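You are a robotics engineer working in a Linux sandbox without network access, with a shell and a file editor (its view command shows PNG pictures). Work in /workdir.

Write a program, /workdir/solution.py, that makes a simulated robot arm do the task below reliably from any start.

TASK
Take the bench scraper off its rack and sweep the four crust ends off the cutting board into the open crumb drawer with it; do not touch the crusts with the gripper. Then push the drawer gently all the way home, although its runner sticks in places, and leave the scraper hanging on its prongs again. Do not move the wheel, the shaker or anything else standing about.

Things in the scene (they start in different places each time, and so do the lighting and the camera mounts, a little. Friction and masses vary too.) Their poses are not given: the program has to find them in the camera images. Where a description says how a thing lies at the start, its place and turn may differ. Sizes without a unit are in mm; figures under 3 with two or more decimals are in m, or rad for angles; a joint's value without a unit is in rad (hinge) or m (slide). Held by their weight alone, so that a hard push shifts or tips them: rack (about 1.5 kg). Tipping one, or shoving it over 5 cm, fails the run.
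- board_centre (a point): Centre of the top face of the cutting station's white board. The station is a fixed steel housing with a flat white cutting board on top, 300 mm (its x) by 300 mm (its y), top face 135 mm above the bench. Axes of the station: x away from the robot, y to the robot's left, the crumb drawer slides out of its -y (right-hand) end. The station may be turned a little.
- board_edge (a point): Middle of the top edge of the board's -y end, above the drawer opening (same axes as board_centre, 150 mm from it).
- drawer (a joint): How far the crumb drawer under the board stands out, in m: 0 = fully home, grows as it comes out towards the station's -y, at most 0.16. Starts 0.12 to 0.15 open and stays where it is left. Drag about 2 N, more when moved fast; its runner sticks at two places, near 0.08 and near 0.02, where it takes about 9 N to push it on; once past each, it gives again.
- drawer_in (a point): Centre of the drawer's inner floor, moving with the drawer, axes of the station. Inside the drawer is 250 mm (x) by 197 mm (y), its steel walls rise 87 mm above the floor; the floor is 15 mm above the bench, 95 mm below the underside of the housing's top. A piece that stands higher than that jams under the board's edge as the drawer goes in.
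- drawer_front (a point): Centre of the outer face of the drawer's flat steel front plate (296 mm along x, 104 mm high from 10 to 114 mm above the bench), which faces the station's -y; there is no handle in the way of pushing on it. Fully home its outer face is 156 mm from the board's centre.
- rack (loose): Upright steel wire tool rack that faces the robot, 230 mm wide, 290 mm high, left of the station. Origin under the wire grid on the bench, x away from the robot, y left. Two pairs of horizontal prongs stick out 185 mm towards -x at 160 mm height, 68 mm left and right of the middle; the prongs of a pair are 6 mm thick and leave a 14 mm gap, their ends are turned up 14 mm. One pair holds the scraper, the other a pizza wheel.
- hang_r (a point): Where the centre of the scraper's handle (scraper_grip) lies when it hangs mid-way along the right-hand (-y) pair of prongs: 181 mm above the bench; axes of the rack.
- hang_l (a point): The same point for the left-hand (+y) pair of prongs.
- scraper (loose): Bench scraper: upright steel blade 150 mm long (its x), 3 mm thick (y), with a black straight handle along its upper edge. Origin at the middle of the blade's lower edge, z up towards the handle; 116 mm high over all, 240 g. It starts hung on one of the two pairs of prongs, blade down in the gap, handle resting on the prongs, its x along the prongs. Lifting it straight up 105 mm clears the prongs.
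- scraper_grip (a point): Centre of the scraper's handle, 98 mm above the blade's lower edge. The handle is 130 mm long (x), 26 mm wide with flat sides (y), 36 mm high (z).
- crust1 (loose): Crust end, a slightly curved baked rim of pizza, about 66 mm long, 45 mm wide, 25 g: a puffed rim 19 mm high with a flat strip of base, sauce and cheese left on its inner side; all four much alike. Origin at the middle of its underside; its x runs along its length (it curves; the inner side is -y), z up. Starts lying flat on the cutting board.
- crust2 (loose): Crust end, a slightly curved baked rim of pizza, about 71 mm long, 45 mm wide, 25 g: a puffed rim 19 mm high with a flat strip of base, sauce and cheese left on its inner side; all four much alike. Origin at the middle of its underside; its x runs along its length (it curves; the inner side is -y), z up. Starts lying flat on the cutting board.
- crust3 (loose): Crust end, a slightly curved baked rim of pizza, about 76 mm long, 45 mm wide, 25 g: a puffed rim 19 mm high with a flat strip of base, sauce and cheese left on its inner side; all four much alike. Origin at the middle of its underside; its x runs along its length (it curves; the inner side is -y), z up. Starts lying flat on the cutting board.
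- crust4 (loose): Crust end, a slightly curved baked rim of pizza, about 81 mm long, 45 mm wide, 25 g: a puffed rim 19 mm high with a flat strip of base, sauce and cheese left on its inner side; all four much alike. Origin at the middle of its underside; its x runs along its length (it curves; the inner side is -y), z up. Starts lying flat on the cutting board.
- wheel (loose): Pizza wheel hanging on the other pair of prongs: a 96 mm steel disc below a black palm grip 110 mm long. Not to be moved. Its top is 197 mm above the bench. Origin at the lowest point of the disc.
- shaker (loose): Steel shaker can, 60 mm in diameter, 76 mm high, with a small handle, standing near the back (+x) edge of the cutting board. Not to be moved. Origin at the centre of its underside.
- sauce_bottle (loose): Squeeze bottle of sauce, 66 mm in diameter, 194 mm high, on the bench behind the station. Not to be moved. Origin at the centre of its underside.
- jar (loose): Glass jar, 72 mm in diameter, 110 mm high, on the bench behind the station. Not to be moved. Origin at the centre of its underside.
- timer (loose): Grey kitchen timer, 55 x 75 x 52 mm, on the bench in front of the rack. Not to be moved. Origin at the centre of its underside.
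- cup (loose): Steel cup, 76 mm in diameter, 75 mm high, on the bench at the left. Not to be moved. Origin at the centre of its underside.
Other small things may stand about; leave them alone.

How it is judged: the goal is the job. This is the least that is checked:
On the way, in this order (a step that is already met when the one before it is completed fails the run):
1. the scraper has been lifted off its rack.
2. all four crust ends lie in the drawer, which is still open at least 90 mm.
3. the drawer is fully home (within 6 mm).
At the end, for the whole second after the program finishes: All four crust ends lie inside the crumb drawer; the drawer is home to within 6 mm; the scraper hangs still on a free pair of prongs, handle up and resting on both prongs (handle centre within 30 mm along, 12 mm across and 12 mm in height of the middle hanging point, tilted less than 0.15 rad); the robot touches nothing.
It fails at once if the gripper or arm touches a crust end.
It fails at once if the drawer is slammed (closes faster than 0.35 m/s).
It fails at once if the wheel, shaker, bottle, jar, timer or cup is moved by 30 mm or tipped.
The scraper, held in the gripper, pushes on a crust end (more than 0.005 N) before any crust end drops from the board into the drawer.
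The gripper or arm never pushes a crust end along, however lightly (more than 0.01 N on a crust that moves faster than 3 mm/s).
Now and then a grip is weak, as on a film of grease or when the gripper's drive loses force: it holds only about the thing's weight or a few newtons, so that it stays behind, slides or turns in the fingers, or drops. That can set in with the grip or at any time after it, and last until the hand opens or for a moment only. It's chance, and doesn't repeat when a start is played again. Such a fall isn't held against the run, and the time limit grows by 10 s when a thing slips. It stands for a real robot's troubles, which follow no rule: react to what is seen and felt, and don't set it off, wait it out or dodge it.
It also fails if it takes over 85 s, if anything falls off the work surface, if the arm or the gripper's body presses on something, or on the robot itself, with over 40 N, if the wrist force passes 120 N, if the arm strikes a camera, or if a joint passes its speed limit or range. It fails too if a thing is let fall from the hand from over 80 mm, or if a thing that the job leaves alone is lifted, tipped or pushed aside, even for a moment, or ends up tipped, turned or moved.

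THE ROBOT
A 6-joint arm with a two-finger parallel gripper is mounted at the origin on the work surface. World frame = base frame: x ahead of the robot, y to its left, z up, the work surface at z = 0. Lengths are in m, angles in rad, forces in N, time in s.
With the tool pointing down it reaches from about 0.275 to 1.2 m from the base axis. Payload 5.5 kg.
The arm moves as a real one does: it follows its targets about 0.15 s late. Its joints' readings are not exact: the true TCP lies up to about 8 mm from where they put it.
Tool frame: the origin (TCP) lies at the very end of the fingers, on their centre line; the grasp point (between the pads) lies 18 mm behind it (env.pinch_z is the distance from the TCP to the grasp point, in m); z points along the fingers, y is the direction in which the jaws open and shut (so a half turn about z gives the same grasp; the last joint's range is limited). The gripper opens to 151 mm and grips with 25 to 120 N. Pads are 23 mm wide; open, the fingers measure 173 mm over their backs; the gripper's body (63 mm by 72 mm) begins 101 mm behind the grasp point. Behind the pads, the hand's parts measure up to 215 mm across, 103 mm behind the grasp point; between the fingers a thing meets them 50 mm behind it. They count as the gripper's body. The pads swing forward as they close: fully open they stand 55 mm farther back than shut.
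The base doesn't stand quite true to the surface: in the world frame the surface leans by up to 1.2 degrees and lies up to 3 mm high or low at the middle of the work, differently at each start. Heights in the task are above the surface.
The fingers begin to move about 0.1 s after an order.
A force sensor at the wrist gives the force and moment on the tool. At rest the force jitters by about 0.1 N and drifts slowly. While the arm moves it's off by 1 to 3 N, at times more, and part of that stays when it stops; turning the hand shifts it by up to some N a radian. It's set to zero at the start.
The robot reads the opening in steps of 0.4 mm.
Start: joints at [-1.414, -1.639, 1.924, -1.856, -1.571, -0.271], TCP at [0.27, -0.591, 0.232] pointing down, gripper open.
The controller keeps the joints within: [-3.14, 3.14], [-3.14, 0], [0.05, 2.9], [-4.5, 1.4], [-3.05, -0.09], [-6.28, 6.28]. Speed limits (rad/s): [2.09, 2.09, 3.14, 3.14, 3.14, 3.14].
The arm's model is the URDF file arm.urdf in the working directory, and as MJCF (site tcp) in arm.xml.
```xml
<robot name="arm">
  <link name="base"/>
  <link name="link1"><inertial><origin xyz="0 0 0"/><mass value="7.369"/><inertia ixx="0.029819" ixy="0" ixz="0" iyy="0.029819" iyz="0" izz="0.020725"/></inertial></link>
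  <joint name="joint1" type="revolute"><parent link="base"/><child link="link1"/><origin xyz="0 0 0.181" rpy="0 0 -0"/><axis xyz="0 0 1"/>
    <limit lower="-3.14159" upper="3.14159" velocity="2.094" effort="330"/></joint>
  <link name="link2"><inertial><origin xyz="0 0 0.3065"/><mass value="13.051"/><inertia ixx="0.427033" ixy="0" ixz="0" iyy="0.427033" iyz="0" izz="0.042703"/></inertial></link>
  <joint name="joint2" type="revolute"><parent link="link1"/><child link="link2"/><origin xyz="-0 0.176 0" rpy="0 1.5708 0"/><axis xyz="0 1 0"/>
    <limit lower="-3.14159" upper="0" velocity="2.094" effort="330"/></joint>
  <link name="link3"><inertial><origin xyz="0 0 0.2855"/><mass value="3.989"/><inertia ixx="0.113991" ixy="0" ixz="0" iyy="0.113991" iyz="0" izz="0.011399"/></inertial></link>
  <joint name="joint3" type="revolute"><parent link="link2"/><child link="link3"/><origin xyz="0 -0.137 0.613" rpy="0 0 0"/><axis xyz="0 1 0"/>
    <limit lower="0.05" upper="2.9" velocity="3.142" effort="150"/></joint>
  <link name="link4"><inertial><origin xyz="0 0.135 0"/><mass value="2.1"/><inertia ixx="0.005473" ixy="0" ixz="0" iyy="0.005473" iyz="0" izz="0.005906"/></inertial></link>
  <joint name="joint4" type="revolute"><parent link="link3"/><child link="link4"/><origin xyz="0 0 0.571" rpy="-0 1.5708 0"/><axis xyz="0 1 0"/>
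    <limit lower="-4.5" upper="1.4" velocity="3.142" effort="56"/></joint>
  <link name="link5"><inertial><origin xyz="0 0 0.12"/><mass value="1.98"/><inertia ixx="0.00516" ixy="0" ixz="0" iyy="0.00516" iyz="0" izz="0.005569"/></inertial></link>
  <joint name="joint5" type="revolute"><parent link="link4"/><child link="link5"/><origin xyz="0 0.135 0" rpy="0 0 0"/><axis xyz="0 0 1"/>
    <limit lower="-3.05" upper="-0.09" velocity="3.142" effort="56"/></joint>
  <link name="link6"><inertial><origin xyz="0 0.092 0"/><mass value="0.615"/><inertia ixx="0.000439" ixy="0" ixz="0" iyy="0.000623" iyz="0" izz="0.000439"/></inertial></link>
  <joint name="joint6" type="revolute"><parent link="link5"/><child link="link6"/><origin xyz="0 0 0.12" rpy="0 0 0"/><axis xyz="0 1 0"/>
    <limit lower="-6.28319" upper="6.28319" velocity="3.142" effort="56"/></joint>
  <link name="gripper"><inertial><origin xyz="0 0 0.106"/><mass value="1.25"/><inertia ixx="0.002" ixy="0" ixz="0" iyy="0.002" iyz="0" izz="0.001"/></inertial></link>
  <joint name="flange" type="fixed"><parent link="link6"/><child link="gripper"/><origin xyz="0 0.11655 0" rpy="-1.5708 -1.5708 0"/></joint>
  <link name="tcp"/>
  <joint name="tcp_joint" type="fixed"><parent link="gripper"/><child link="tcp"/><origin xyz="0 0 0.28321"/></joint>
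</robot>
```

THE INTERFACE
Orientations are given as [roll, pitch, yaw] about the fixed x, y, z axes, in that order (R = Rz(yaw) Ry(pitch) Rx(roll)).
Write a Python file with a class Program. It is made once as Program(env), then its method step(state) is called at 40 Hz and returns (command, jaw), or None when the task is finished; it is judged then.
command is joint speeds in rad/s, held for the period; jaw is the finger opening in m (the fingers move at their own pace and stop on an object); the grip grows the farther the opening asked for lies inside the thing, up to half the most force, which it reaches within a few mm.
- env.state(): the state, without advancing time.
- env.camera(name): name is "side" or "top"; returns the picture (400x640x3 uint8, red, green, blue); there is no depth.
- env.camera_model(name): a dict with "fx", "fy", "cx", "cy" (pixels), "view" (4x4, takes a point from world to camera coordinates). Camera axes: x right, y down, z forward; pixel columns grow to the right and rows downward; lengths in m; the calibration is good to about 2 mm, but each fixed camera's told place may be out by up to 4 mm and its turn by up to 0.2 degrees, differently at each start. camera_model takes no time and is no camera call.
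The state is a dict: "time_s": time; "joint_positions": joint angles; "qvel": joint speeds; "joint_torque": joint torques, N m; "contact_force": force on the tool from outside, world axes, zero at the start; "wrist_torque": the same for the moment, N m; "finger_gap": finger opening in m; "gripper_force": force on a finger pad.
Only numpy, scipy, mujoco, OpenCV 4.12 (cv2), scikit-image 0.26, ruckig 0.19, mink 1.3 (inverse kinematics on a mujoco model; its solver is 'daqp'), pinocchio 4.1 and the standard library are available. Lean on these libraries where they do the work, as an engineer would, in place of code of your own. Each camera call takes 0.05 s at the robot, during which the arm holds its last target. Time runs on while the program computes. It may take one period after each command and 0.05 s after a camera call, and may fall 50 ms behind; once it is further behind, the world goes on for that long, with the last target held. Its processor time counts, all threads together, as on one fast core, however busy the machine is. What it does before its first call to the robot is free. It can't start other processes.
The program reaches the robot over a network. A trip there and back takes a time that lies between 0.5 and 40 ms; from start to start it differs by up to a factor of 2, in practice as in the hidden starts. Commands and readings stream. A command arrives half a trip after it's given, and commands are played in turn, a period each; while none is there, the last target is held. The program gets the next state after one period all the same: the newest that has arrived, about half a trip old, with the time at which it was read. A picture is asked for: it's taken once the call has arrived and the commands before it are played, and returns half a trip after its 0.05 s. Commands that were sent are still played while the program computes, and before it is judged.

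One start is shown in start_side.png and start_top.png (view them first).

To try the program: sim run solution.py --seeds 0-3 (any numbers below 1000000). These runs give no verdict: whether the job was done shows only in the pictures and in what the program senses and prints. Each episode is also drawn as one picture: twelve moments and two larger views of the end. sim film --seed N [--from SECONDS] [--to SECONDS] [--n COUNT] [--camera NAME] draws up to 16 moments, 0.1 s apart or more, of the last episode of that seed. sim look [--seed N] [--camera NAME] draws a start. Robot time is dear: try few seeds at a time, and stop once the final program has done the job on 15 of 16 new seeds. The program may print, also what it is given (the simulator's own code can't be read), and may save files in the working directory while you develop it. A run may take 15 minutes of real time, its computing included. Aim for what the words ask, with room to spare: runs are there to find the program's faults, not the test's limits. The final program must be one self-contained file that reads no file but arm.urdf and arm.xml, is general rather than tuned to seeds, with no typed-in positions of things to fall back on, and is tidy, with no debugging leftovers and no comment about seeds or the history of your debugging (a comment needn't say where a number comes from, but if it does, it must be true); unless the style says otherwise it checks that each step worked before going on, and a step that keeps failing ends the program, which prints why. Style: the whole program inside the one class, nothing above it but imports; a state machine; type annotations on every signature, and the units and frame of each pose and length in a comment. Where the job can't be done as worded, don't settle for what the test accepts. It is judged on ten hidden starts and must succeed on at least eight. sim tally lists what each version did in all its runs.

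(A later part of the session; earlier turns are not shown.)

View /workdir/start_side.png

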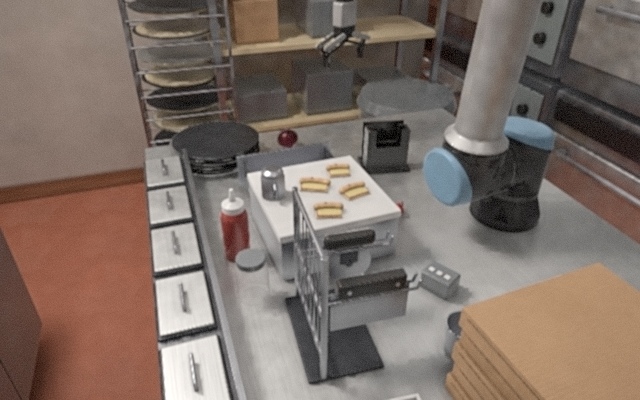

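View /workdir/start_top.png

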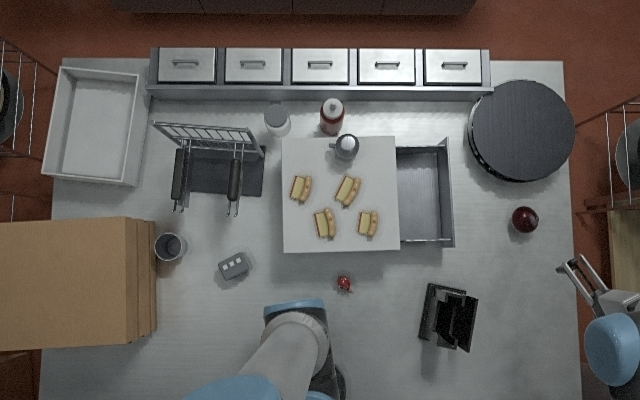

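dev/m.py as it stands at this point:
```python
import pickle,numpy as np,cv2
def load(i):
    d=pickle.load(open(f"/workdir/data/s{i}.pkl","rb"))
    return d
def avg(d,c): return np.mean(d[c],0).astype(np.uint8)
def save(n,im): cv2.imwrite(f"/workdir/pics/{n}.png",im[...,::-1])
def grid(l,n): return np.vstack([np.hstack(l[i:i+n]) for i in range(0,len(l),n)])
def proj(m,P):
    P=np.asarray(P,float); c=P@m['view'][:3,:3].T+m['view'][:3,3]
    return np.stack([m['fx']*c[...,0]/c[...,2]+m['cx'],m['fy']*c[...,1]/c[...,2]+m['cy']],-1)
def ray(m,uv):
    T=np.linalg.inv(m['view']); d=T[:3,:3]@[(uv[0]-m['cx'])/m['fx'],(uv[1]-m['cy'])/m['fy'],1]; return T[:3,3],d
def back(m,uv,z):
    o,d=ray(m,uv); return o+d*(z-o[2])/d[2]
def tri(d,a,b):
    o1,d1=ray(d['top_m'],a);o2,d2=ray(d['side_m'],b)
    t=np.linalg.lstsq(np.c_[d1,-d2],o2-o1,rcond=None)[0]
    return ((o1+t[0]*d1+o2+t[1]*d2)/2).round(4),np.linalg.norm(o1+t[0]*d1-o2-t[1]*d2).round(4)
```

```bash
cd /workdir; cat > solution.py <<'E'
import itertools
from collections import deque
from typing import Any, Callable, Generator, Optional, Sequence

import cv2
import mink
import mujoco
import numpy as np
import ruckig
from scipy.spatial.transform import Rotation


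class Program:
    """Sweeps the crust ends into the drawer with the scraper, hangs it up and shuts the drawer.

    Units are m, rad, N and s. A pose is [x, y, z, roll, pitch, yaw] in the world frame, unless
    its comment names another frame. A hand pose is that of the TCP, with angles chosen so that
    zero means fingers down and jaws opening along y.

    Each state is a generator that yields once per control period and returns the next state's name.
    """

    Steps = Generator[None, None, Any]
    View = dict[str, Any]
    Score = Callable[[np.ndarray], np.ndarray]

    PERIOD = 0.025  # s
    LAG = 0.3  # s for the arm to come to rest on its target
    UP = np.array([0.0, 0.0, 1.0, 0.0, 0.0, 0.0])  # pose step of 1 m along world z

    # Station frame (origin at the centre of the board's top face), m
    BOARD_HEIGHT = 0.135  # above the bench
    BOARD_HALF = 0.150
    DRAWER_HALF = 0.125  # inner half-width along x
    DRAWER_FLOOR = -0.120  # z
    DRAWER_HOME = -0.156  # y of the front plate's outer face when shut
    SHAKER_KEEP_OUT = 0.050  # from the shaker's axis to the blade's end

    # Rack frame (origin on the bench under the grid), m
    HANG_X, HANG_Y, HANG_Z = -0.099, 0.068, 0.181  # centre of the hanging handle
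    PRONG_PLAY = 0.011  # gap between the prongs less the blade's thickness

    # Scraper frame (origin at the centre of the handle), m
    HANDLE_TOP = 0.018
    HANDLE_WIDTH = 0.026
    BLADE_HALF = 0.075
    BLADE_DEPTH = 0.098  # down to the lower edge
    GRIP_DEPTH = 0.031  # of the fingertips below the handle's top

    JAW_CLEAR = 0.060  # m, opening to pass over the handle
    CARRY_LIFT = 0.140  # m above hanging height: the blade clears wheel and shaker
    HOP = 0.035  # m of blade above the board: clears the crusts
    PUSH_TILT = 0.45  # rad, leans the hand away from the station while it pushes the drawer
    WRIST_LEVER = 0.30  # m from the force sensor to the fingertips' surroundings

    class Failure(Exception):
        """The job cannot go on; the message says why."""

    def __init__(self, env: Any) -> None:
        self.env = env
        model = mujoco.MjModel.from_xml_path("arm.xml")
        self.target = mink.Configuration(model)
        self.reading = mink.Configuration(model)
        self.task = mink.FrameTask("tcp", "site", position_cost=1.0, orientation_cost=1.0)
        speeds = 0.8 * np.array([2.09, 2.09, 3.14, 3.14, 3.14, 3.14])  # rad/s
        self.limits = [mink.ConfigurationLimit(model),
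                       mink.VelocityLimit(model, {f"joint{i + 1}": v for i, v in enumerate(speeds)})]
        self.fingers_down = Rotation.from_euler("x", np.pi)

        self.state = env.state()
        self.target.update(self.state["joint_positions"])
        self.pose = self._hand()  # commanded hand pose
        self.jaw = float(self.state["finger_gap"])  # commanded opening, m
        self.wrenches: deque[np.ndarray] = deque(maxlen=40)  # world force and moment, newest last
        self.tries: dict[str, int] = {}

        self.board = np.zeros(6)  # pose of the station frame
        self.shaker = np.zeros(2)  # x, y in the station frame
        self.crusts: list[np.ndarray] = []  # x, y of each blob's pixels in the station frame
        self.opening = 0.0  # of the drawer, m
        self.hang = np.zeros(6)  # pose of the hanging scraper, as the cameras place it
        self.hang_in_side = np.zeros(6)  # the same, as the side camera alone places it
        self.grip = np.zeros(6)  # hand pose that holds the scraper on its prongs
        self.in_hand = np.zeros(6)  # pose of the scraper in the hand's frame, as seen
        self.in_hand_at_lift = np.zeros(6)
        self.slope = 0.0  # of the board along its y, m per m, as felt
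        self.empty_fz = 0.0  # vertical force reading with an empty hand, N
        self.holding = False

        self.states = {
            "survey": self._survey, "grasp": self._grasp, "lift": self._lift, "sweep": self._sweep,
            "inspect": self._inspect, "hang": self._hang, "shut": self._shut,
        }
        self.machine = self._run()

    # ------------------------------------------------------------------ state machine

    def step(self, state: dict[str, Any]) -> Optional[tuple[np.ndarray, float]]:
        """Advances the state machine one period; returns joint speeds (rad/s) and jaw opening (m)."""
        self.state = state
        self.wrenches.append(np.r_[state["contact_force"], state["wrist_torque"]])
        try:
            next(self.machine)
        except StopIteration:
            return None
        turn = (Rotation.from_euler("xyz", self.pose[3:]) * self.fingers_down).as_matrix()
        self.task.set_target(mink.SE3.from_rotation_and_translation(mink.SO3.from_matrix(turn), self.pose[:3]))
        speeds = mink.solve_ik(self.target, [self.task], self.PERIOD, "daqp", damping=1e-8, limits=self.limits)
        self.target.integrate_inplace(speeds, self.PERIOD)
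        return speeds, self.jaw

    def _run(self) -> Steps:
        name = "survey"
        try:
            while name != "done":
                self._say(name)
                name = yield from self.states[name]()
            self._say("done")
        except self.Failure as why:
            self._say(f"giving up in '{name}': {why}")

    def _say(self, text: str) -> None:
        print(f"{self.state['time_s']:5.1f} s  {text}")

    def _retry(self, trouble: str, limit: int = 3) -> None:
        """Counts one more case of a trouble, and ends the job once there are more than `limit`."""
        self.tries[trouble] = self.tries.get(trouble, 0) + 1
        if self.tries[trouble] > limit:
            raise self.Failure(trouble)
        self._say(f"{trouble}; trying again")

    # ------------------------------------------------------------------ states

    def _survey(self) -> Steps:
        """Finds the station, shaker, crusts, drawer, rack and scraper, then goes to the rack."""
        top, side = self._look("top", 3), self._look("side", 3)
        trouble = self._find_station(top) or self._find_scraper(top, side)
        if trouble:
            self._retry(trouble)
            yield from self._wait(0.2)
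            return "survey"
        self.jaw = 0.0
        above = self.hang + 0.12 * self.UP
        yield from self._move(np.r_[self.pose[:2], above[2], self.pose[3:]], 0.4)
        yield from self._move(above, 0.6)
        return "grasp"

    def _grasp(self) -> Steps:
        """Feels for the handle's top with shut fingers, then grips it at a known depth."""
        self.jaw = 0.0
        top = self.hang + self.HANDLE_TOP * self.UP
        yield from self._move(top + 0.020 * self.UP, 0.25)
        yield from self._wait(self.LAG)
        self.empty_fz = self._wrench(4)[2]
        touched = yield from self._touch_down(0.040)
        if touched is None:
            self._retry("the scraper's handle is not where it was seen", 1)
            yield from self._move(self.hang + 0.12 * self.UP, 0.25)
            return "grasp"
        self.grip = np.r_[top[:2], touched - self.GRIP_DEPTH, top[3:]]
        self.jaw = self.JAW_CLEAR
        yield from self._move(self.pose + 0.003 * self.UP, 0.1)
        yield from self._wait(0.3)
        if not (yield from self._move(self.grip, 0.08, self._force_over(6.0))):
            raise self.Failure("the fingers are blocked beside the handle")
        yield from self._wait(0.2)
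        yield from self._close_gently()
        self.grip = self.pose.copy()
        if abs(self.state["finger_gap"] - self.HANDLE_WIDTH) > 0.006:
            self._retry("the fingers did not close on the handle")
            yield from self._let_go()
            return "grasp"
        return "lift"

    def _lift(self) -> Steps:
        """Raises the scraper a little, feels for the middle of the prongs' gap, and lifts it clear."""
        start = self.grip + 0.020 * self.UP
        yield from self._move(start, 0.1)
        yield from self._wait(self.LAG)
        if self._weight() < 1.2:
            self._retry("the scraper stayed on its prongs")
            yield from self._let_go()
            return "grasp"
        rest = self._wrench(4)
        walls = []  # y of the two prong contacts in the frame of `start`
        for side in (1.0, -1.0):
            goal = self._offset(start, [0.0, side * 1.3 * self.PRONG_PLAY, 0.0])
            if not (yield from self._move(goal, 0.014, lambda: side * self._side_force(rest) < -1.0)):
                walls.append(self._local(start, self._hand()[:3])[1])
            self.pose = self._offset(start, [0.0, self._local(start, self._hand()[:3])[1] - side * 0.001, 0.0])
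        self.walls = walls
        if len(walls) == 2:
            self.grip = self._offset(self.grip, [0.0, float(np.mean(walls)), 0.0])
        yield from self._move(self.grip + 0.024 * self.UP, 0.08)
        yield from self._move(self.grip + self.CARRY_LIFT * self.UP, 0.25)
        yield from self._wait(self.LAG)
        self.in_hand = self.in_hand_at_lift = self._see_in_hand()
        return "sweep"

    def _sweep(self) -> Steps:
        """Feels the board's height along one lane and sweeps the lane into the drawer."""
        lane, start, funnel = self._plan_lane()
        level = self.grip[2] - self.HANG_Z + self.BLADE_DEPTH - self.BOARD_HEIGHT + self.BOARD_HEIGHT
        spots = self._free_spots(lane)
        self._say(f"lane {lane:.3f} {start:.3f} {funnel:.2f} {spots}")

        def at(y: float, height: float, x: float = lane, yaw: float = 0.0) -> np.ndarray:
            """Hand pose with the blade's middle at station (x, y), `height` above the board."""
            return self._offset(self.board, [x - self.in_hand[0], y, level + self.slope * y + height, 0, 0, yaw])

        if self.pose[2] > at(start, 2 * self.HOP)[2]:
            over = at(min(start, 0.1), 0.0)
            yield from self._move(np.r_[over[:2], self.pose[2], over[3:]], 0.4)
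        felt = []
        for y in spots:
            yield from self._move(at(y, self.HOP), 0.35)
            yield from self._move(at(y, 0.014), 0.12)
            yield from self._wait(0.2)
            touched = yield from self._touch_down(0.032)
            if touched is None:
                raise self.Failure("the blade does not reach the board")
            felt.append(touched - self.board[2])
            if len(felt) == 2:
                self.slope = (felt[1] - felt[0]) / (spots[1] - spots[0])
            level = felt[-1] - self.slope * y
            if y != start:
                yield from self._move(at(y, self.HOP), 0.25)
        self._say(f"felt {felt} {self.slope}")
        if spots[-1] != start:
            yield from self._move(at(start, self.HOP), 0.35)
        yield from self._move(at(start, 0.0015), 0.1)
        yield from self._wait(0.2)
        blocked = self._force_over(10.0)
        yield from self._move(at(-0.05, 0.0015), 0.12, blocked)
        end = at(-0.156, 0.0015, lane + 0.1 * funnel, funnel)
        yield from self._move(end, 0.08, blocked)
        yield from self._wait(0.2)
        yield from self._move(self.pose + self.HOP * self.UP, 0.25)
        yield from self._wait(0.2)
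        self.crusts = self._crusts_on_board(self._look("top"))
        self._say(f"in hand {self._see_in_hand().round(3)} w {self._weight():.2f}")
        if self.crusts:
            self._retry("crusts are left on the board", 4)
            return "sweep"
        return "inspect"

    def _inspect(self) -> Steps:
        """Carries the scraper to the rack, from where the top camera sees all of board and drawer."""
        above = self.grip + self.CARRY_LIFT * self.UP
        yield from self._move(np.r_[self.pose[:2], above[2], self.pose[3:]], 0.3)
        yield from self._move(above, 0.45)
        yield from self._wait(self.LAG)
        top = self._look("top", 2)
        self.crusts = self._crusts_on_board(top)
        self._say(f"in hand {self._see_in_hand().round(3)} w {self._weight():.2f}")
        if self.crusts:
            self._retry("crusts are left on the board", 4)
            return "sweep"
        return "hang"

    def _hang(self) -> Steps:
        """Lowers the blade between the prongs, lets go, and looks that the scraper hangs."""
        yield from self._move(self.grip + 0.095 * self.UP, 0.2)
        yield from self._wait(0.2)
        blocked = self._force_over(4.0)
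        yield from self._move(self.grip + 0.068 * self.UP, 0.035, blocked)
        yield from self._move(self.grip + 0.008 * self.UP, 0.1, blocked)
        yield from self._wait(0.2)
        touched = yield from self._touch_down(0.02)
        self._say(f"hang {touched - self.grip[2]}")
        yield from self._let_go()
        return "shut"

    def _shut(self) -> Steps:
        """Pushes the drawer home with the shut fingertips."""
        lead = 0.0115 * np.cos(self.PUSH_TILT)  # of the pads' edge ahead of the TCP, m

        def at(opening: float, z: float = -0.048) -> np.ndarray:
            """Hand pose that touches the front plate at this opening; z in the station frame."""
            return self._offset(self.board, [0.0, self.DRAWER_HOME - opening - lead, z, 0, self.PUSH_TILT, -np.pi / 2])

        self.jaw = 0.0
        yield from self._move(at(self.opening + 0.025, self.pose[2] - self.board[2]), 0.55)
        yield from self._move(at(self.opening + 0.025, 0.01), 0.35)
        yield from self._move(at(self.opening + 0.025), 0.1, self._force_over(8.0))
        yield from self._wait(0.2)
        stopped = self._force_over(20.0)
        yield from self._move(at(0.03), 0.045, stopped)
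        yield from self._move(at(-0.02), 0.02, stopped)
        self._say(f"home {self._local(self.board, self._hand()[:3])[1] + lead - self.DRAWER_HOME}")
        yield from self._move(at(0.03), 0.1)
        yield from self._move(at(0.03, 0.1), 0.3)
        return "done"

    # ------------------------------------------------------------------ planning

    def _plan_lane(self) -> tuple[float, float, float]:
        """Next stroke in the station frame: x of the blade's middle, y to start at, closing turn (rad)."""
        centres = np.array([c[:, 0].mean() for c in self.crusts])
        row = centres < centres.min() + 0.045
        far_end = (centres[row].min() + centres[row].max()) / 2 + self.BLADE_HALF
        for crust in itertools.compress(self.crusts, ~row):
            far_end = min(far_end, max(crust[:, 0].min() - 0.008, centres[row].max() + 0.028))
        far_end = min(far_end, self.shaker[0] - self.SHAKER_KEEP_OUT)
        lane = far_end - self.BLADE_HALF
        start = max(c[:, 1].max() for c in itertools.compress(self.crusts, row)) + 0.018
        in_lane = self._in_lane(lane, 0.004)
        while np.any(np.abs(in_lane - start) < 0.014):
            start += 0.002
        near_wall = min(c[:, 0].min() for c in self.crusts) < 0.025 - self.DRAWER_HALF
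        return lane, start, 0.16 if near_wall else 0.0

    def _in_lane(self, lane: float, margin: float) -> np.ndarray:
        """Station y of all crust points that a blade at station x = `lane` would meet."""
        points = np.vstack(self.crusts)
        return points[np.abs(points[:, 0] - lane) < self.BLADE_HALF + margin, 1]

    def _free_spots(self, lane: float) -> list[float]:
        start = self._plan_lane()[1]
        spots = [-0.134] if self._in_lane(lane, 0.01).min() > -0.124 else []
        if start < 0.136:
            spots.append(start)
        return spots

    # ------------------------------------------------------------------ motion and touch

    def _hand(self) -> np.ndarray:
        """Hand pose from the joint readings."""
        self.reading.update(self.state["joint_positions"])
        tcp = self.reading.get_transform_frame_to_world("tcp", "site")
        turn = Rotation.from_matrix(tcp.rotation().as_matrix()) * self.fingers_down.inv()
        return np.r_[tcp.translation(), turn.as_euler("xyz")]

    def _wait(self, seconds: float) -> Steps:
        for _ in range(round(seconds / self.PERIOD)):
            yield

    def _move(self, goal: np.ndarray, speed: float, stop: Optional[Callable[[], bool]] = None) -> Steps:
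        """Moves the hand in a line at up to `speed` (m/s). Returns False if `stop` ended the move."""
        request = ruckig.InputParameter(6)
        request.current_position, request.target_position = list(self.pose), list(goal)
        request.max_velocity = [speed] * 3 + [1.2] * 3
        request.max_acceleration = [1.2] * 3 + [3.0] * 3
        request.max_jerk = [10.0] * 3 + [25.0] * 3
        request.synchronization = ruckig.Synchronization.Phase
        path = ruckig.Trajectory(6)
        ruckig.Ruckig(6).calculate(request, path)
        for t in np.arange(0.0, path.duration, self.PERIOD):
            if stop is not None and stop():
                self.pose[:3] = self._hand()[:3]
                return False
            self.pose = np.array(path.at_time(min(t + self.PERIOD, path.duration))[0])
            yield
        return True

    def _wrench(self, periods: int = 1) -> np.ndarray:
        """Mean force (N) and moment (N m) on the tool over the last periods, world axes."""
        return np.mean(list(self.wrenches)[-periods:], axis=0)

    def _weight(self) -> float:
        """Weight that the hand carries, N."""
        return float(self.empty_fz - self._wrench(4)[2])

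    def _side_force(self, rest: np.ndarray) -> float:
        """Force along the jaws' axis (N) since `rest`, from the moment, which is the quieter reading."""
        along = np.array([np.cos(self.pose[5]), np.sin(self.pose[5])])
        return float((self._wrench() - rest)[3:5] @ along / self.WRIST_LEVER)

    def _force_over(self, limit: float) -> Callable[[], bool]:
        """A test that the force has changed from what it is now by more than `limit` (N)."""
        rest = self._wrench(4)[:3]
        return lambda: bool(np.linalg.norm(self._wrench(2)[:3] - rest) > limit)

    def _touch_down(self, reach: float) -> Steps:
        """Creeps down by up to `reach` (m). Returns the hand's world z at contact, or None."""
        rest = self._wrench(4)[2]
        if (yield from self._move(self.pose - reach * self.UP, 0.016, lambda: self._wrench()[2] - rest > 3.0)):
            return None
        height = float(self.pose[2])
        self.pose = self.pose + 0.001 * self.UP
        yield
        return height

    def _close_gently(self) -> Steps:
        """Closes on the handle while the hand gives way sideways and upwards, so the rack stays put."""
        rest = self._wrench(4)
        self.jaw = self.HANDLE_WIDTH + 0.016
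        for _ in range(round(1.0 / self.PERIOD)):
            self.jaw = self.jaw - 0.03 * self.PERIOD if self.jaw > self.HANDLE_WIDTH - 0.004 else 0.0
            force = np.array([0.0, self._side_force(rest), max(self._wrench()[2] - rest[2], 0.0)])
            felt = force - np.clip(force, -1.0, 1.0)
            self.pose = self._offset(self.pose, np.clip(felt * [0, 0.003, 0.0004], -0.015, 0.015) * self.PERIOD)
            yield

    def _let_go(self) -> Steps:
        """Opens the fingers and raises them clear of the rack."""
        self.holding = False
        self.jaw = self.JAW_CLEAR
        yield from self._wait(0.45)
        yield from self._move(np.r_[self.pose[:2], self.hang[2] + 0.14, self.pose[3:]], 0.3)

    # ------------------------------------------------------------------ geometry

    @staticmethod
    def _place(poses: np.ndarray, points: np.ndarray) -> np.ndarray:
        """World coordinates (poses x points x 3) of points given in the frames of the poses."""
        poses = np.atleast_2d(poses)
        turns = Rotation.from_euler("xyz", poses[:, 3:]).as_matrix()
        return np.atleast_2d(points) @ turns.transpose(0, 2, 1) + poses[:, None, :3]

    @staticmethod
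    def _local(pose: np.ndarray, points: np.ndarray) -> np.ndarray:
        """World points expressed in the frame of a pose."""
        return Rotation.from_euler("xyz", pose[3:]).inv().apply(points - pose[:3])

    @staticmethod
    def _offset(pose: np.ndarray, step: Any) -> np.ndarray:
        """Pose(s) shifted along the level axes of `pose`; angles, where given, are added."""
        step = np.asarray(step, float)
        moved = np.zeros(step.shape[:-1] + (6,))
        moved[..., :step.shape[-1]] = step
        moved[..., :3] = Rotation.from_euler("z", pose[5]).apply(step[..., :3])
        return pose + moved

    @staticmethod
    def _box(low: Sequence[float], high: Sequence[float]) -> np.ndarray:
        return np.array(list(itertools.product(*zip(low, high))), float)

    @staticmethod
    def _project(view: View, points: np.ndarray) -> np.ndarray:
        """Pixel coordinates of world points."""
        seen = points @ view["view"][:3, :3].T + view["view"][:3, 3]
        return seen[..., :2] / seen[..., 2:] * [view["fx"], view["fy"]] + [view["cx"], view["cy"]]

    @staticmethod
    def _unproject(view: View, pixels: np.ndarray, z: float) -> np.ndarray:
        """World points at height z that the pixels show."""
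        camera = np.linalg.inv(view["view"])
        flat = (pixels - [view["cx"], view["cy"]]) / [view["fx"], view["fy"]]
        rays = np.c_[flat, np.ones(len(flat))] @ camera[:3, :3].T
        return camera[:3, 3] + rays * (z - camera[2, 3]) / rays[:, 2:]

    # ------------------------------------------------------------------ vision

    def _look(self, camera: str, frames: int = 1) -> View:
        """Camera model with gradient images of log brightness and of yellowness."""
        rgb = np.mean([self.env.camera(camera) for _ in range(frames)], axis=0, dtype=np.float32)
        log = np.log(rgb + 8.0)
        grey = (log[..., 0] + log[..., 1] + log[..., 2]) / 3
        yellow = (log[..., 0] + log[..., 1]) / 2 - log[..., 2]

        def gradient(image: np.ndarray, blur: float) -> np.ndarray:
            image = cv2.GaussianBlur(image, (0, 0), blur)
            return cv2.merge([cv2.Sobel(image, -1, *axis, scale=0.31 * blur) for axis in ((1, 0), (0, 1))])

        return dict(self.env.camera_model(camera), log=log, yellow=yellow, fine=gradient(grey, 0.8),
                    coarse=gradient(grey, 2.0), tint=gradient(yellow, 1.5))

    def _outline(self, view: View, pose: np.ndarray, corners: np.ndarray, spacing: float) -> np.ndarray:
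        """Points, in a convex body's own frame, along its silhouette when it stands at `pose`."""
        pixels = self._project(view, self._place(pose, corners)[0]).astype(np.float32)
        ring = corners[cv2.convexHull(pixels, returnPoints=False).ravel()]
        ring = np.vstack([ring, ring[:1]])
        run = np.r_[0.0, np.cumsum(np.linalg.norm(np.diff(ring, axis=0), axis=1))]
        return np.column_stack([np.interp(np.arange(0.0, run[-1], spacing), run, axis) for axis in ring.T])

    def _edges(self, view: View, image: str, poses: np.ndarray, curve: np.ndarray) -> np.ndarray:
        """Gradient across a curve (poses x points); for an outline, positive if it is darker inside."""
        pixels = self._project(view, self._place(poses, curve)).astype(np.float32)
        along = np.gradient(pixels, axis=1)
        across = cv2.remap(view[image], pixels, None, cv2.INTER_LINEAR)
        return (across[..., 0] * along[..., 1] - across[..., 1] * along[..., 0]) / np.hypot(
            along[..., 0], along[..., 1] + 1e-6)

    def _dark_body(self, view: View, image: str, pose: np.ndarray, corners: np.ndarray, spacing: float) -> Score:
        """Score (-1 to 1) for poses near `pose` of a convex body darker than its surroundings."""
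        ring = self._outline(view, pose, corners, spacing)
        return lambda poses: np.tanh(self._edges(view, image, poses, ring) / 0.25).mean(axis=1)

    def _search(self, score: Score, pose: np.ndarray, **grid: tuple[float, float]) -> tuple[np.ndarray, float]:
        """Best pose, and its score, on a grid about `pose`; each axis is given as (reach, step)."""
        axes = [grid.get(name, (0.0, 1.0)) for name in ("x", "y", "z", "roll", "pitch", "yaw")]
        ticks = [np.arange(-round(reach / step), round(reach / step) + 1) * step for reach, step in axes]
        poses = self._offset(pose, np.stack(np.meshgrid(*ticks), axis=-1).reshape(-1, 6))
        scores = np.concatenate([score(poses[i:i + 1000]) for i in range(0, len(poses), 1000)])
        return poses[scores.argmax()], float(scores.max())

    def _refine(self, score: Score, pose: np.ndarray) -> tuple[np.ndarray, float]:
        pose, _ = self._search(score, pose, x=(0.006, 0.002), y=(0.006, 0.002), yaw=(0.036, 0.012))
        return self._search(score, pose, x=(0.002, 0.0007), y=(0.002, 0.0007), yaw=(0.012, 0.004))

    def _crust_blobs(self, top: View) -> list[np.ndarray]:
        """Pixels of each patch of dough and cheese colour that is not larger than all crusts together."""
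        red_green = top["log"][..., 0] - top["log"][..., 1]
        yellow = top["yellow"] - np.median(top["yellow"][::4, ::4])
        mask = ((yellow > 0.22) & (red_green < 0.45)).astype(np.uint8)
        mask = cv2.morphologyEx(mask, cv2.MORPH_CLOSE, np.ones((3, 3), np.uint8))
        mask = cv2.morphologyEx(mask, cv2.MORPH_OPEN, np.ones((3, 3), np.uint8))
        count, labels, stats, _ = cv2.connectedComponentsWithStats(mask)
        cheese = (yellow > 0.28) & (red_green < 0.2)
        cheesy = np.bincount(labels[cheese], minlength=count)
        return [np.argwhere(labels == i)[:, ::-1] for i in range(1, count)
                if 60 < stats[i, cv2.CC_STAT_AREA] < 2200 and cheesy[i] > 0.1 * stats[i, cv2.CC_STAT_AREA]]

    def _crusts_on_board(self, top: View) -> list[np.ndarray]:
        """Station x, y of the points of each crust (or cluster of them) that lies on the board."""
        blobs = [self._local(self.board, self._unproject(top, blob, self.BOARD_HEIGHT + 0.008))[:, :2]
                 for blob in self._crust_blobs(top)]
        return [b for b in blobs if np.mean(np.abs(b).max(axis=1) < self.BOARD_HALF - 0.003) > 0.2]

    def _find_station(self, top: View) -> str:
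        """Locates board, crusts, shaker and drawer. Returns what went wrong, or an empty string."""
        blobs = self._crust_blobs(top)
        if not blobs:
            return "no crusts are seen"
        centres = self._unproject(top, np.array([blob.mean(axis=0) for blob in blobs]), self.BOARD_HEIGHT)
        guess = np.r_[np.median(centres, axis=0), 0.0, 0.0, 0.0]
        half = self.BOARD_HALF
        rim = self._outline(top, guess, self._box((-half, -half, 0), (half, half, 0)), 0.014)

        def board_score(image: str) -> Program.Score:
            return lambda poses: (np.tanh(np.abs(self._edges(top, image, poses, rim)) / 0.08)
                                  - np.tanh(self._edges(top, "tint", poses, rim) / 0.03)).mean(axis=1) / 2

        guess, _ = self._search(board_score("coarse"), guess, x=(0.08, 0.008), y=(0.07, 0.008), yaw=(0.24, 0.04))
        self.board, quality = self._refine(board_score("fine"), guess)
        self.q = [quality]
        self.crusts = self._crusts_on_board(top)
        if quality < 0.35 or not self.crusts:
            return "the board is not found"

        circle = np.exp(1j * np.linspace(0.0, 2 * np.pi, 24, endpoint=False))
        can = np.vstack([np.c_[r * circle.real, r * circle.imag, np.full(24, z)]
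                         for r, z in ((0.029, 0.0), (0.029, 0.06), (0.02, 0.076))])
        guess = self._offset(self.board, [half - 0.045, 0.0, 0.0])
        shaker, quality = self._search(self._dark_body(top, "fine", guess, can, 0.005), guess,
                                       x=(0.03, 0.002), y=(0.13, 0.002))
        self.shaker = self._local(self.board, shaker[:3])[:2]
        self.q.append(quality)
        if quality < 0.25:
            return "the shaker is not found"

        self.opening = self._drawer_opening(top)
        return "" if self.opening > 0.1 else "the drawer is not open far enough"

    def _drawer_opening(self, top: View) -> float:
        """How far the drawer stands out (m), from the top of its front plate and the crease at its floor."""
        x = np.linspace(-0.12, 0.12, 30)
        lines = [np.c_[x, np.full_like(x, y), np.full_like(x, z)]
                 for y, z in ((self.DRAWER_HOME, -0.021), (self.DRAWER_HOME + 0.006, self.DRAWER_FLOOR))]

        def score(poses: np.ndarray) -> np.ndarray:
            return sum(np.tanh(np.abs(self._edges(top, "fine", poses, line).mean(axis=1)) / 0.15) for line in lines)

        front, _ = self._search(score, self._offset(self.board, [0.0, -0.125, 0.0]), y=(0.035, 0.001))
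        return float(-self._local(self.board, front[:3])[1])

    def _find_scraper(self, top: View, side: View) -> str:
        """Locates the rack and the scraper on it. Returns what went wrong, or an empty string."""
        foot = self._box((-0.120, -0.115, 0.0), (0.030, 0.115, 0.006))  # the rack's dark foot plate
        guess = np.r_[self.board[0] + 0.1, self.board[1] + 0.38, np.zeros(4)]  # middle of the space left of the station
        coarse = self._dark_body(top, "coarse", guess, foot, 0.014)
        guess, _ = self._search(coarse, guess, x=(0.14, 0.01), y=(0.14, 0.01), yaw=(0.3, 0.06))
        guess, _ = self._search(coarse, guess, x=(0.012, 0.004), y=(0.012, 0.004), yaw=(0.06, 0.02))
        in_top, top_quality = self._refine(self._dark_body(top, "fine", guess, foot, 0.008), guess)
        guess, _ = self._search(self._dark_body(side, "coarse", in_top, foot, 0.012), in_top,
                                x=(0.02, 0.004), y=(0.02, 0.004))
        in_side, side_quality = self._refine(self._dark_body(side, "fine", guess, foot, 0.008), guess)
        if top_quality < 0.4 or side_quality < 0.2:
            return "the rack is not found"
        in_top[5] = in_side[5] = (2 * in_top[5] + in_side[5]) / 3

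        # The wheel is told from the scraper by the black fork below its grip.
        fork = self._box((-0.019, -0.004, -0.062), (0.019, 0.004, -0.036))
        hangs = [[self.HANG_X, sign * self.HANG_Y, self.HANG_Z] for sign in (-1, 1)]
        forks = []
        for hang in hangs:
            guess = self._offset(in_side, hang)
            forks.append(self._search(self._dark_body(side, "fine", guess, fork, 0.003), guess,
                                      x=(0.014, 0.002), z=(0.008, 0.002))[1])
        self.q += [top_quality, side_quality] + forks
        if abs(forks[0] - forks[1]) < 0.08:
            return "the scraper cannot be told from the wheel"
        hang = hangs[int(np.argmin(forks))]
        guess = self._offset(in_side, hang)
        self.hang_in_side, quality = self._search(self._scraper_score(side, guess), guess,
                                                  x=(0.02, 0.001), z=(0.008, 0.001))
        self.q.append(quality)
        along = self._local(guess, self.hang_in_side[:3])[0]
        self.hang = self._triangulate([(top, self._offset(self._offset(in_top, hang), [along, 0.0, 0.0])),
                                       (side, self._offset(guess, [along, 0.0, 0.0]))])
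        self.along = along
        return ""

    def _triangulate(self, sightings: list[tuple[View, np.ndarray]]) -> np.ndarray:
        """Pose nearest to the cameras' sight lines through their own estimates, held loosely to its height."""
        pose = sightings[0][1]
        rows, values = [0.6 * self.UP[None, :3]], [0.6 * pose[2:3]]
        for view, seen in sightings:
            ray = seen[:3] - np.linalg.inv(view["view"])[:3, 3]
            rows.append(np.eye(3) - np.outer(ray, ray) / (ray @ ray))
            values.append(rows[-1] @ seen[:3])
        return np.r_[np.linalg.lstsq(np.vstack(rows), np.concatenate(values), rcond=None)[0], pose[3:]]

    def _scraper_score(self, view: View, pose: np.ndarray, image: str = "fine") -> Score:
        """Score for poses of the scraper near `pose`: a dark handle, and a blade lighter or darker."""
        handle = self._dark_body(view, image, pose, self._box((-0.063, -0.011, -0.015), (0.063, 0.011, 0.015)), 0.006)
        a, b = self.BLADE_HALF, self.BLADE_DEPTH
        sides = [np.linspace(*ends) for ends in (((-a, 0, -0.03), (-a, 0, -b), 10), ((-a, 0, -b), (a, 0, -b), 20),
                                                 ((a, 0, -b), (a, 0, -0.03), 10))]
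        blade = np.vstack([sides[0][:-1], sides[1], sides[2][1:]])
        return lambda poses: (handle(poses)
                              + np.tanh(np.abs(self._edges(view, image, poses, blade)) / 0.15).mean(axis=1)) / 2

    def _see_in_hand(self) -> np.ndarray:
        """Pose of the scraper in the hand's frame, from the side camera."""
        side, hand = self._look("side"), self._hand()
        guess = hand + (self.GRIP_DEPTH - self.HANDLE_TOP) * self.UP
        guess, _ = self._search(self._scraper_score(side, guess), guess,
                                x=(0.024, 0.003), z=(0.033, 0.003), pitch=(0.4, 0.05))
        seen, quality = self._search(self._scraper_score(side, guess), guess,
                                     x=(0.003, 0.001), z=(0.003, 0.001), pitch=(0.04, 0.01))
        self._say(f"seen {np.r_[self._local(hand, seen[:3]), seen[4], quality].round(3)}")
        return np.r_[self._local(hand, seen[:3]), seen[3:] - hand[3:]]
E
cat > dev/off.py <<'E'
import sys,os,time; sys.path.insert(0,'/workdir'); os.chdir('/workdir')
from m import *
from solution import Program
np.set_printoptions(suppress=True,linewidth=200,precision=3)
class Env:
    def __init__(s,d): s.d=d; s.k=0
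    def state(s): return s.d['s']
    def camera(s,c): s.k+=1; return s.d[c][s.k%len(s.d[c])]
    def camera_model(s,c): return s.d[c+'_m']
if __name__=='__main__':
  A=[]
  for i in range(16):
    p=Program(Env(load(i))); t=time.process_time(); T=p._look('top',3); S=p._look('side',3)
    r=p._find_station(T) or p._find_scraper(T,S)
    print(i,r,'%.2f'%(time.process_time()-t),p.board[[0,1,5]],p.shaker,round(p.opening,3),p.hang[[0,1,2,5]],round(p.along,3),np.array(p.q),[len(c) for c in p.crusts],len(p._crust_blobs(T)),np.array(p._plan_lane()))
    im=cv2.resize(avg(p.env.d,'top'),None,fx=2,fy=2)
    def dr(P,col):
        for u in p._project(T,P): cv2.circle(im,tuple(((u+.5)*2-.5).round().astype(int)),1,col,-1)
    dr(p._place(p.board,np.linspace((-.148,-.156-p.opening,-.021),(.148,-.156-p.opening,-.021),15))[0],(255,0,0))
    dr(p._place(p.board,[[*p.shaker,0]])[0],(255,0,0)); dr(p._place(p.hang,np.linspace((-.065,0,.018),(.065,0,.018),8))[0],(0,255,0))
    for c in p.crusts: dr(p._place(p.board,np.c_[c,c[:,0]*0+.008][::7])[0],(0,0,255))
    A.append(im[240:560,300:940])
  save('a',grid(A[:15],3))
E
cd dev; python off.py
```

View /workdir/pics/a.png

```text
0  0.33 [ 0.54  -0.117 -0.1  ] [0.113 0.01 ] 0.124 [0.574 0.36  0.185 0.051] 0.002 [0.558 0.652 0.719 0.619 0.69  0.241 0.695] [416, 456, 503, 395] 4 [-0.115  0.101  0.16 ]
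1  0.36 [ 0.521 -0.106  0.092] [0.115 0.09 ] 0.12 [ 0.562  0.155  0.182 -0.029] 0.008 [0.729 0.658 0.768 0.617 0.193 0.773 0.675] [429, 486, 418, 392] 4 [-0.112  0.09   0.16 ]
2  0.35 [ 0.508 -0.145 -0.084] [0.113 0.022] 0.129 [ 0.564  0.336  0.182 -0.115] 0.0 [0.759 0.61  0.804 0.657 0.832 0.159 0.832] [446, 408, 398, 502] 4 [-0.114  0.083  0.16 ]
3  0.36 [ 0.517 -0.116  0.012] [0.109 0.052] 0.14 [ 0.565  0.35   0.183 -0.089] -0.002 [0.806 0.665 0.719 0.663 0.798 0.031 0.766] [484, 431, 472, 391] 4 [-0.105  0.086  0.16 ]
4  0.36 [ 0.521 -0.079 -0.04 ] [0.111 0.072] 0.14 [ 0.55   0.34   0.184 -0.12 ] 0.001 [0.73  0.709 0.752 0.72  0.889 0.165 0.848] [450, 375, 430, 506] 5 [-0.117  0.078  0.16 ]
5  0.32 [ 0.548 -0.112 -0.088] [0.117 0.034] 0.125 [ 0.571  0.191  0.181 -0.093] 0.002 [ 0.686  0.538  0.731  0.626 -0.033  0.568  0.553] [458, 409, 369, 400] 4 [-0.113  0.084  0.16 ]
6  0.31 [ 0.544 -0.093 -0.052] [0.109 0.018] 0.117 [0.582 0.196 0.184 0.08 ] 0.002 [0.618 0.735 0.793 0.734 0.016 0.596 0.594] [444, 392, 431, 510] 5 [-0.112  0.088  0.16 ]
7  0.33 [ 0.542 -0.099 -0.02 ] [0.113 0.096] 0.124 [ 0.586  0.361  0.18  -0.045] -0.002 [ 0.655  0.444  0.607  0.416  0.809 -0.076  0.728] [395, 339, 380, 455] 4 [-0.106  0.075  0.16 ]
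8  0.31 [ 0.544 -0.103  0.048] [0.109 0.018] 0.124 [ 0.595  0.288  0.182 -0.027] 0.001 [ 0.746  0.625  0.738  0.701  0.702 -0.03   0.72 ] [397, 471, 507, 447] 5 [-0.114  0.084  0.16 ]
9  0.32 [ 0.549 -0.085  0.052] [ 0.109 -0.02 ] 0.14 [0.572 0.389 0.179 0.091] 0.003 [0.561 0.487 0.77  0.489 0.586 0.25  0.661] [393, 469, 439, 369] 4 [-0.12  0.09  0.16]
10  0.31 [ 0.561 -0.115 -0.076] [ 0.111 -0.01 ] 0.138 [0.594 0.185 0.181 0.065] 0.005 [0.755 0.677 0.747 0.563 0.135 0.685 0.446] [396, 445, 473, 368] 5 [-0.1    0.081  0.16 ]
11  0.33 [ 0.496 -0.138 -0.092] [ 0.111 -0.012] 0.141 [ 0.538  0.197  0.18  -0.088] 0.004 [0.688 0.322 0.723 0.602 0.052 0.592 0.693] [425, 460, 379, 406] 4 [-0.116  0.081  0.16 ]
12  0.31 [ 0.504 -0.11  -0.056] [0.109 0.068] 0.147 [ 0.54   0.143  0.181 -0.075] -0.001 [0.507 0.609 0.728 0.616 0.045 0.879 0.783] [451, 356, 441, 406] 4 [-0.108  0.089  0.16 ]
13  0.32 [ 0.541 -0.117 -0.052] [ 0.113 -0.022] 0.134 [ 0.554  0.196  0.184 -0.121] 0.008 [0.614 0.505 0.661 0.683 0.224 0.848 0.665] [357, 446, 425, 401] 4 [-0.117  0.077  0.16 ]
14  0.32 [ 0.517 -0.092 -0.1  ] [ 0.113 -0.008] 0.139 [ 0.548  0.167  0.182 -0.039] 0.001 [ 0.535  0.473  0.697  0.664 -0.038  0.796  0.585] [403, 273, 347, 396] 4 [-0.099  0.081  0.16 ]
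15  0.31 [ 0.552 -0.087  0.068] [0.111 0.07 ] 0.142 [0.585 0.223 0.182 0.051] -0.002 [0.785 0.728 0.813 0.442 0.094 0.589 0.572] [410, 453, 498, 404] 4 [-0.121  0.074  0.16 ]
```

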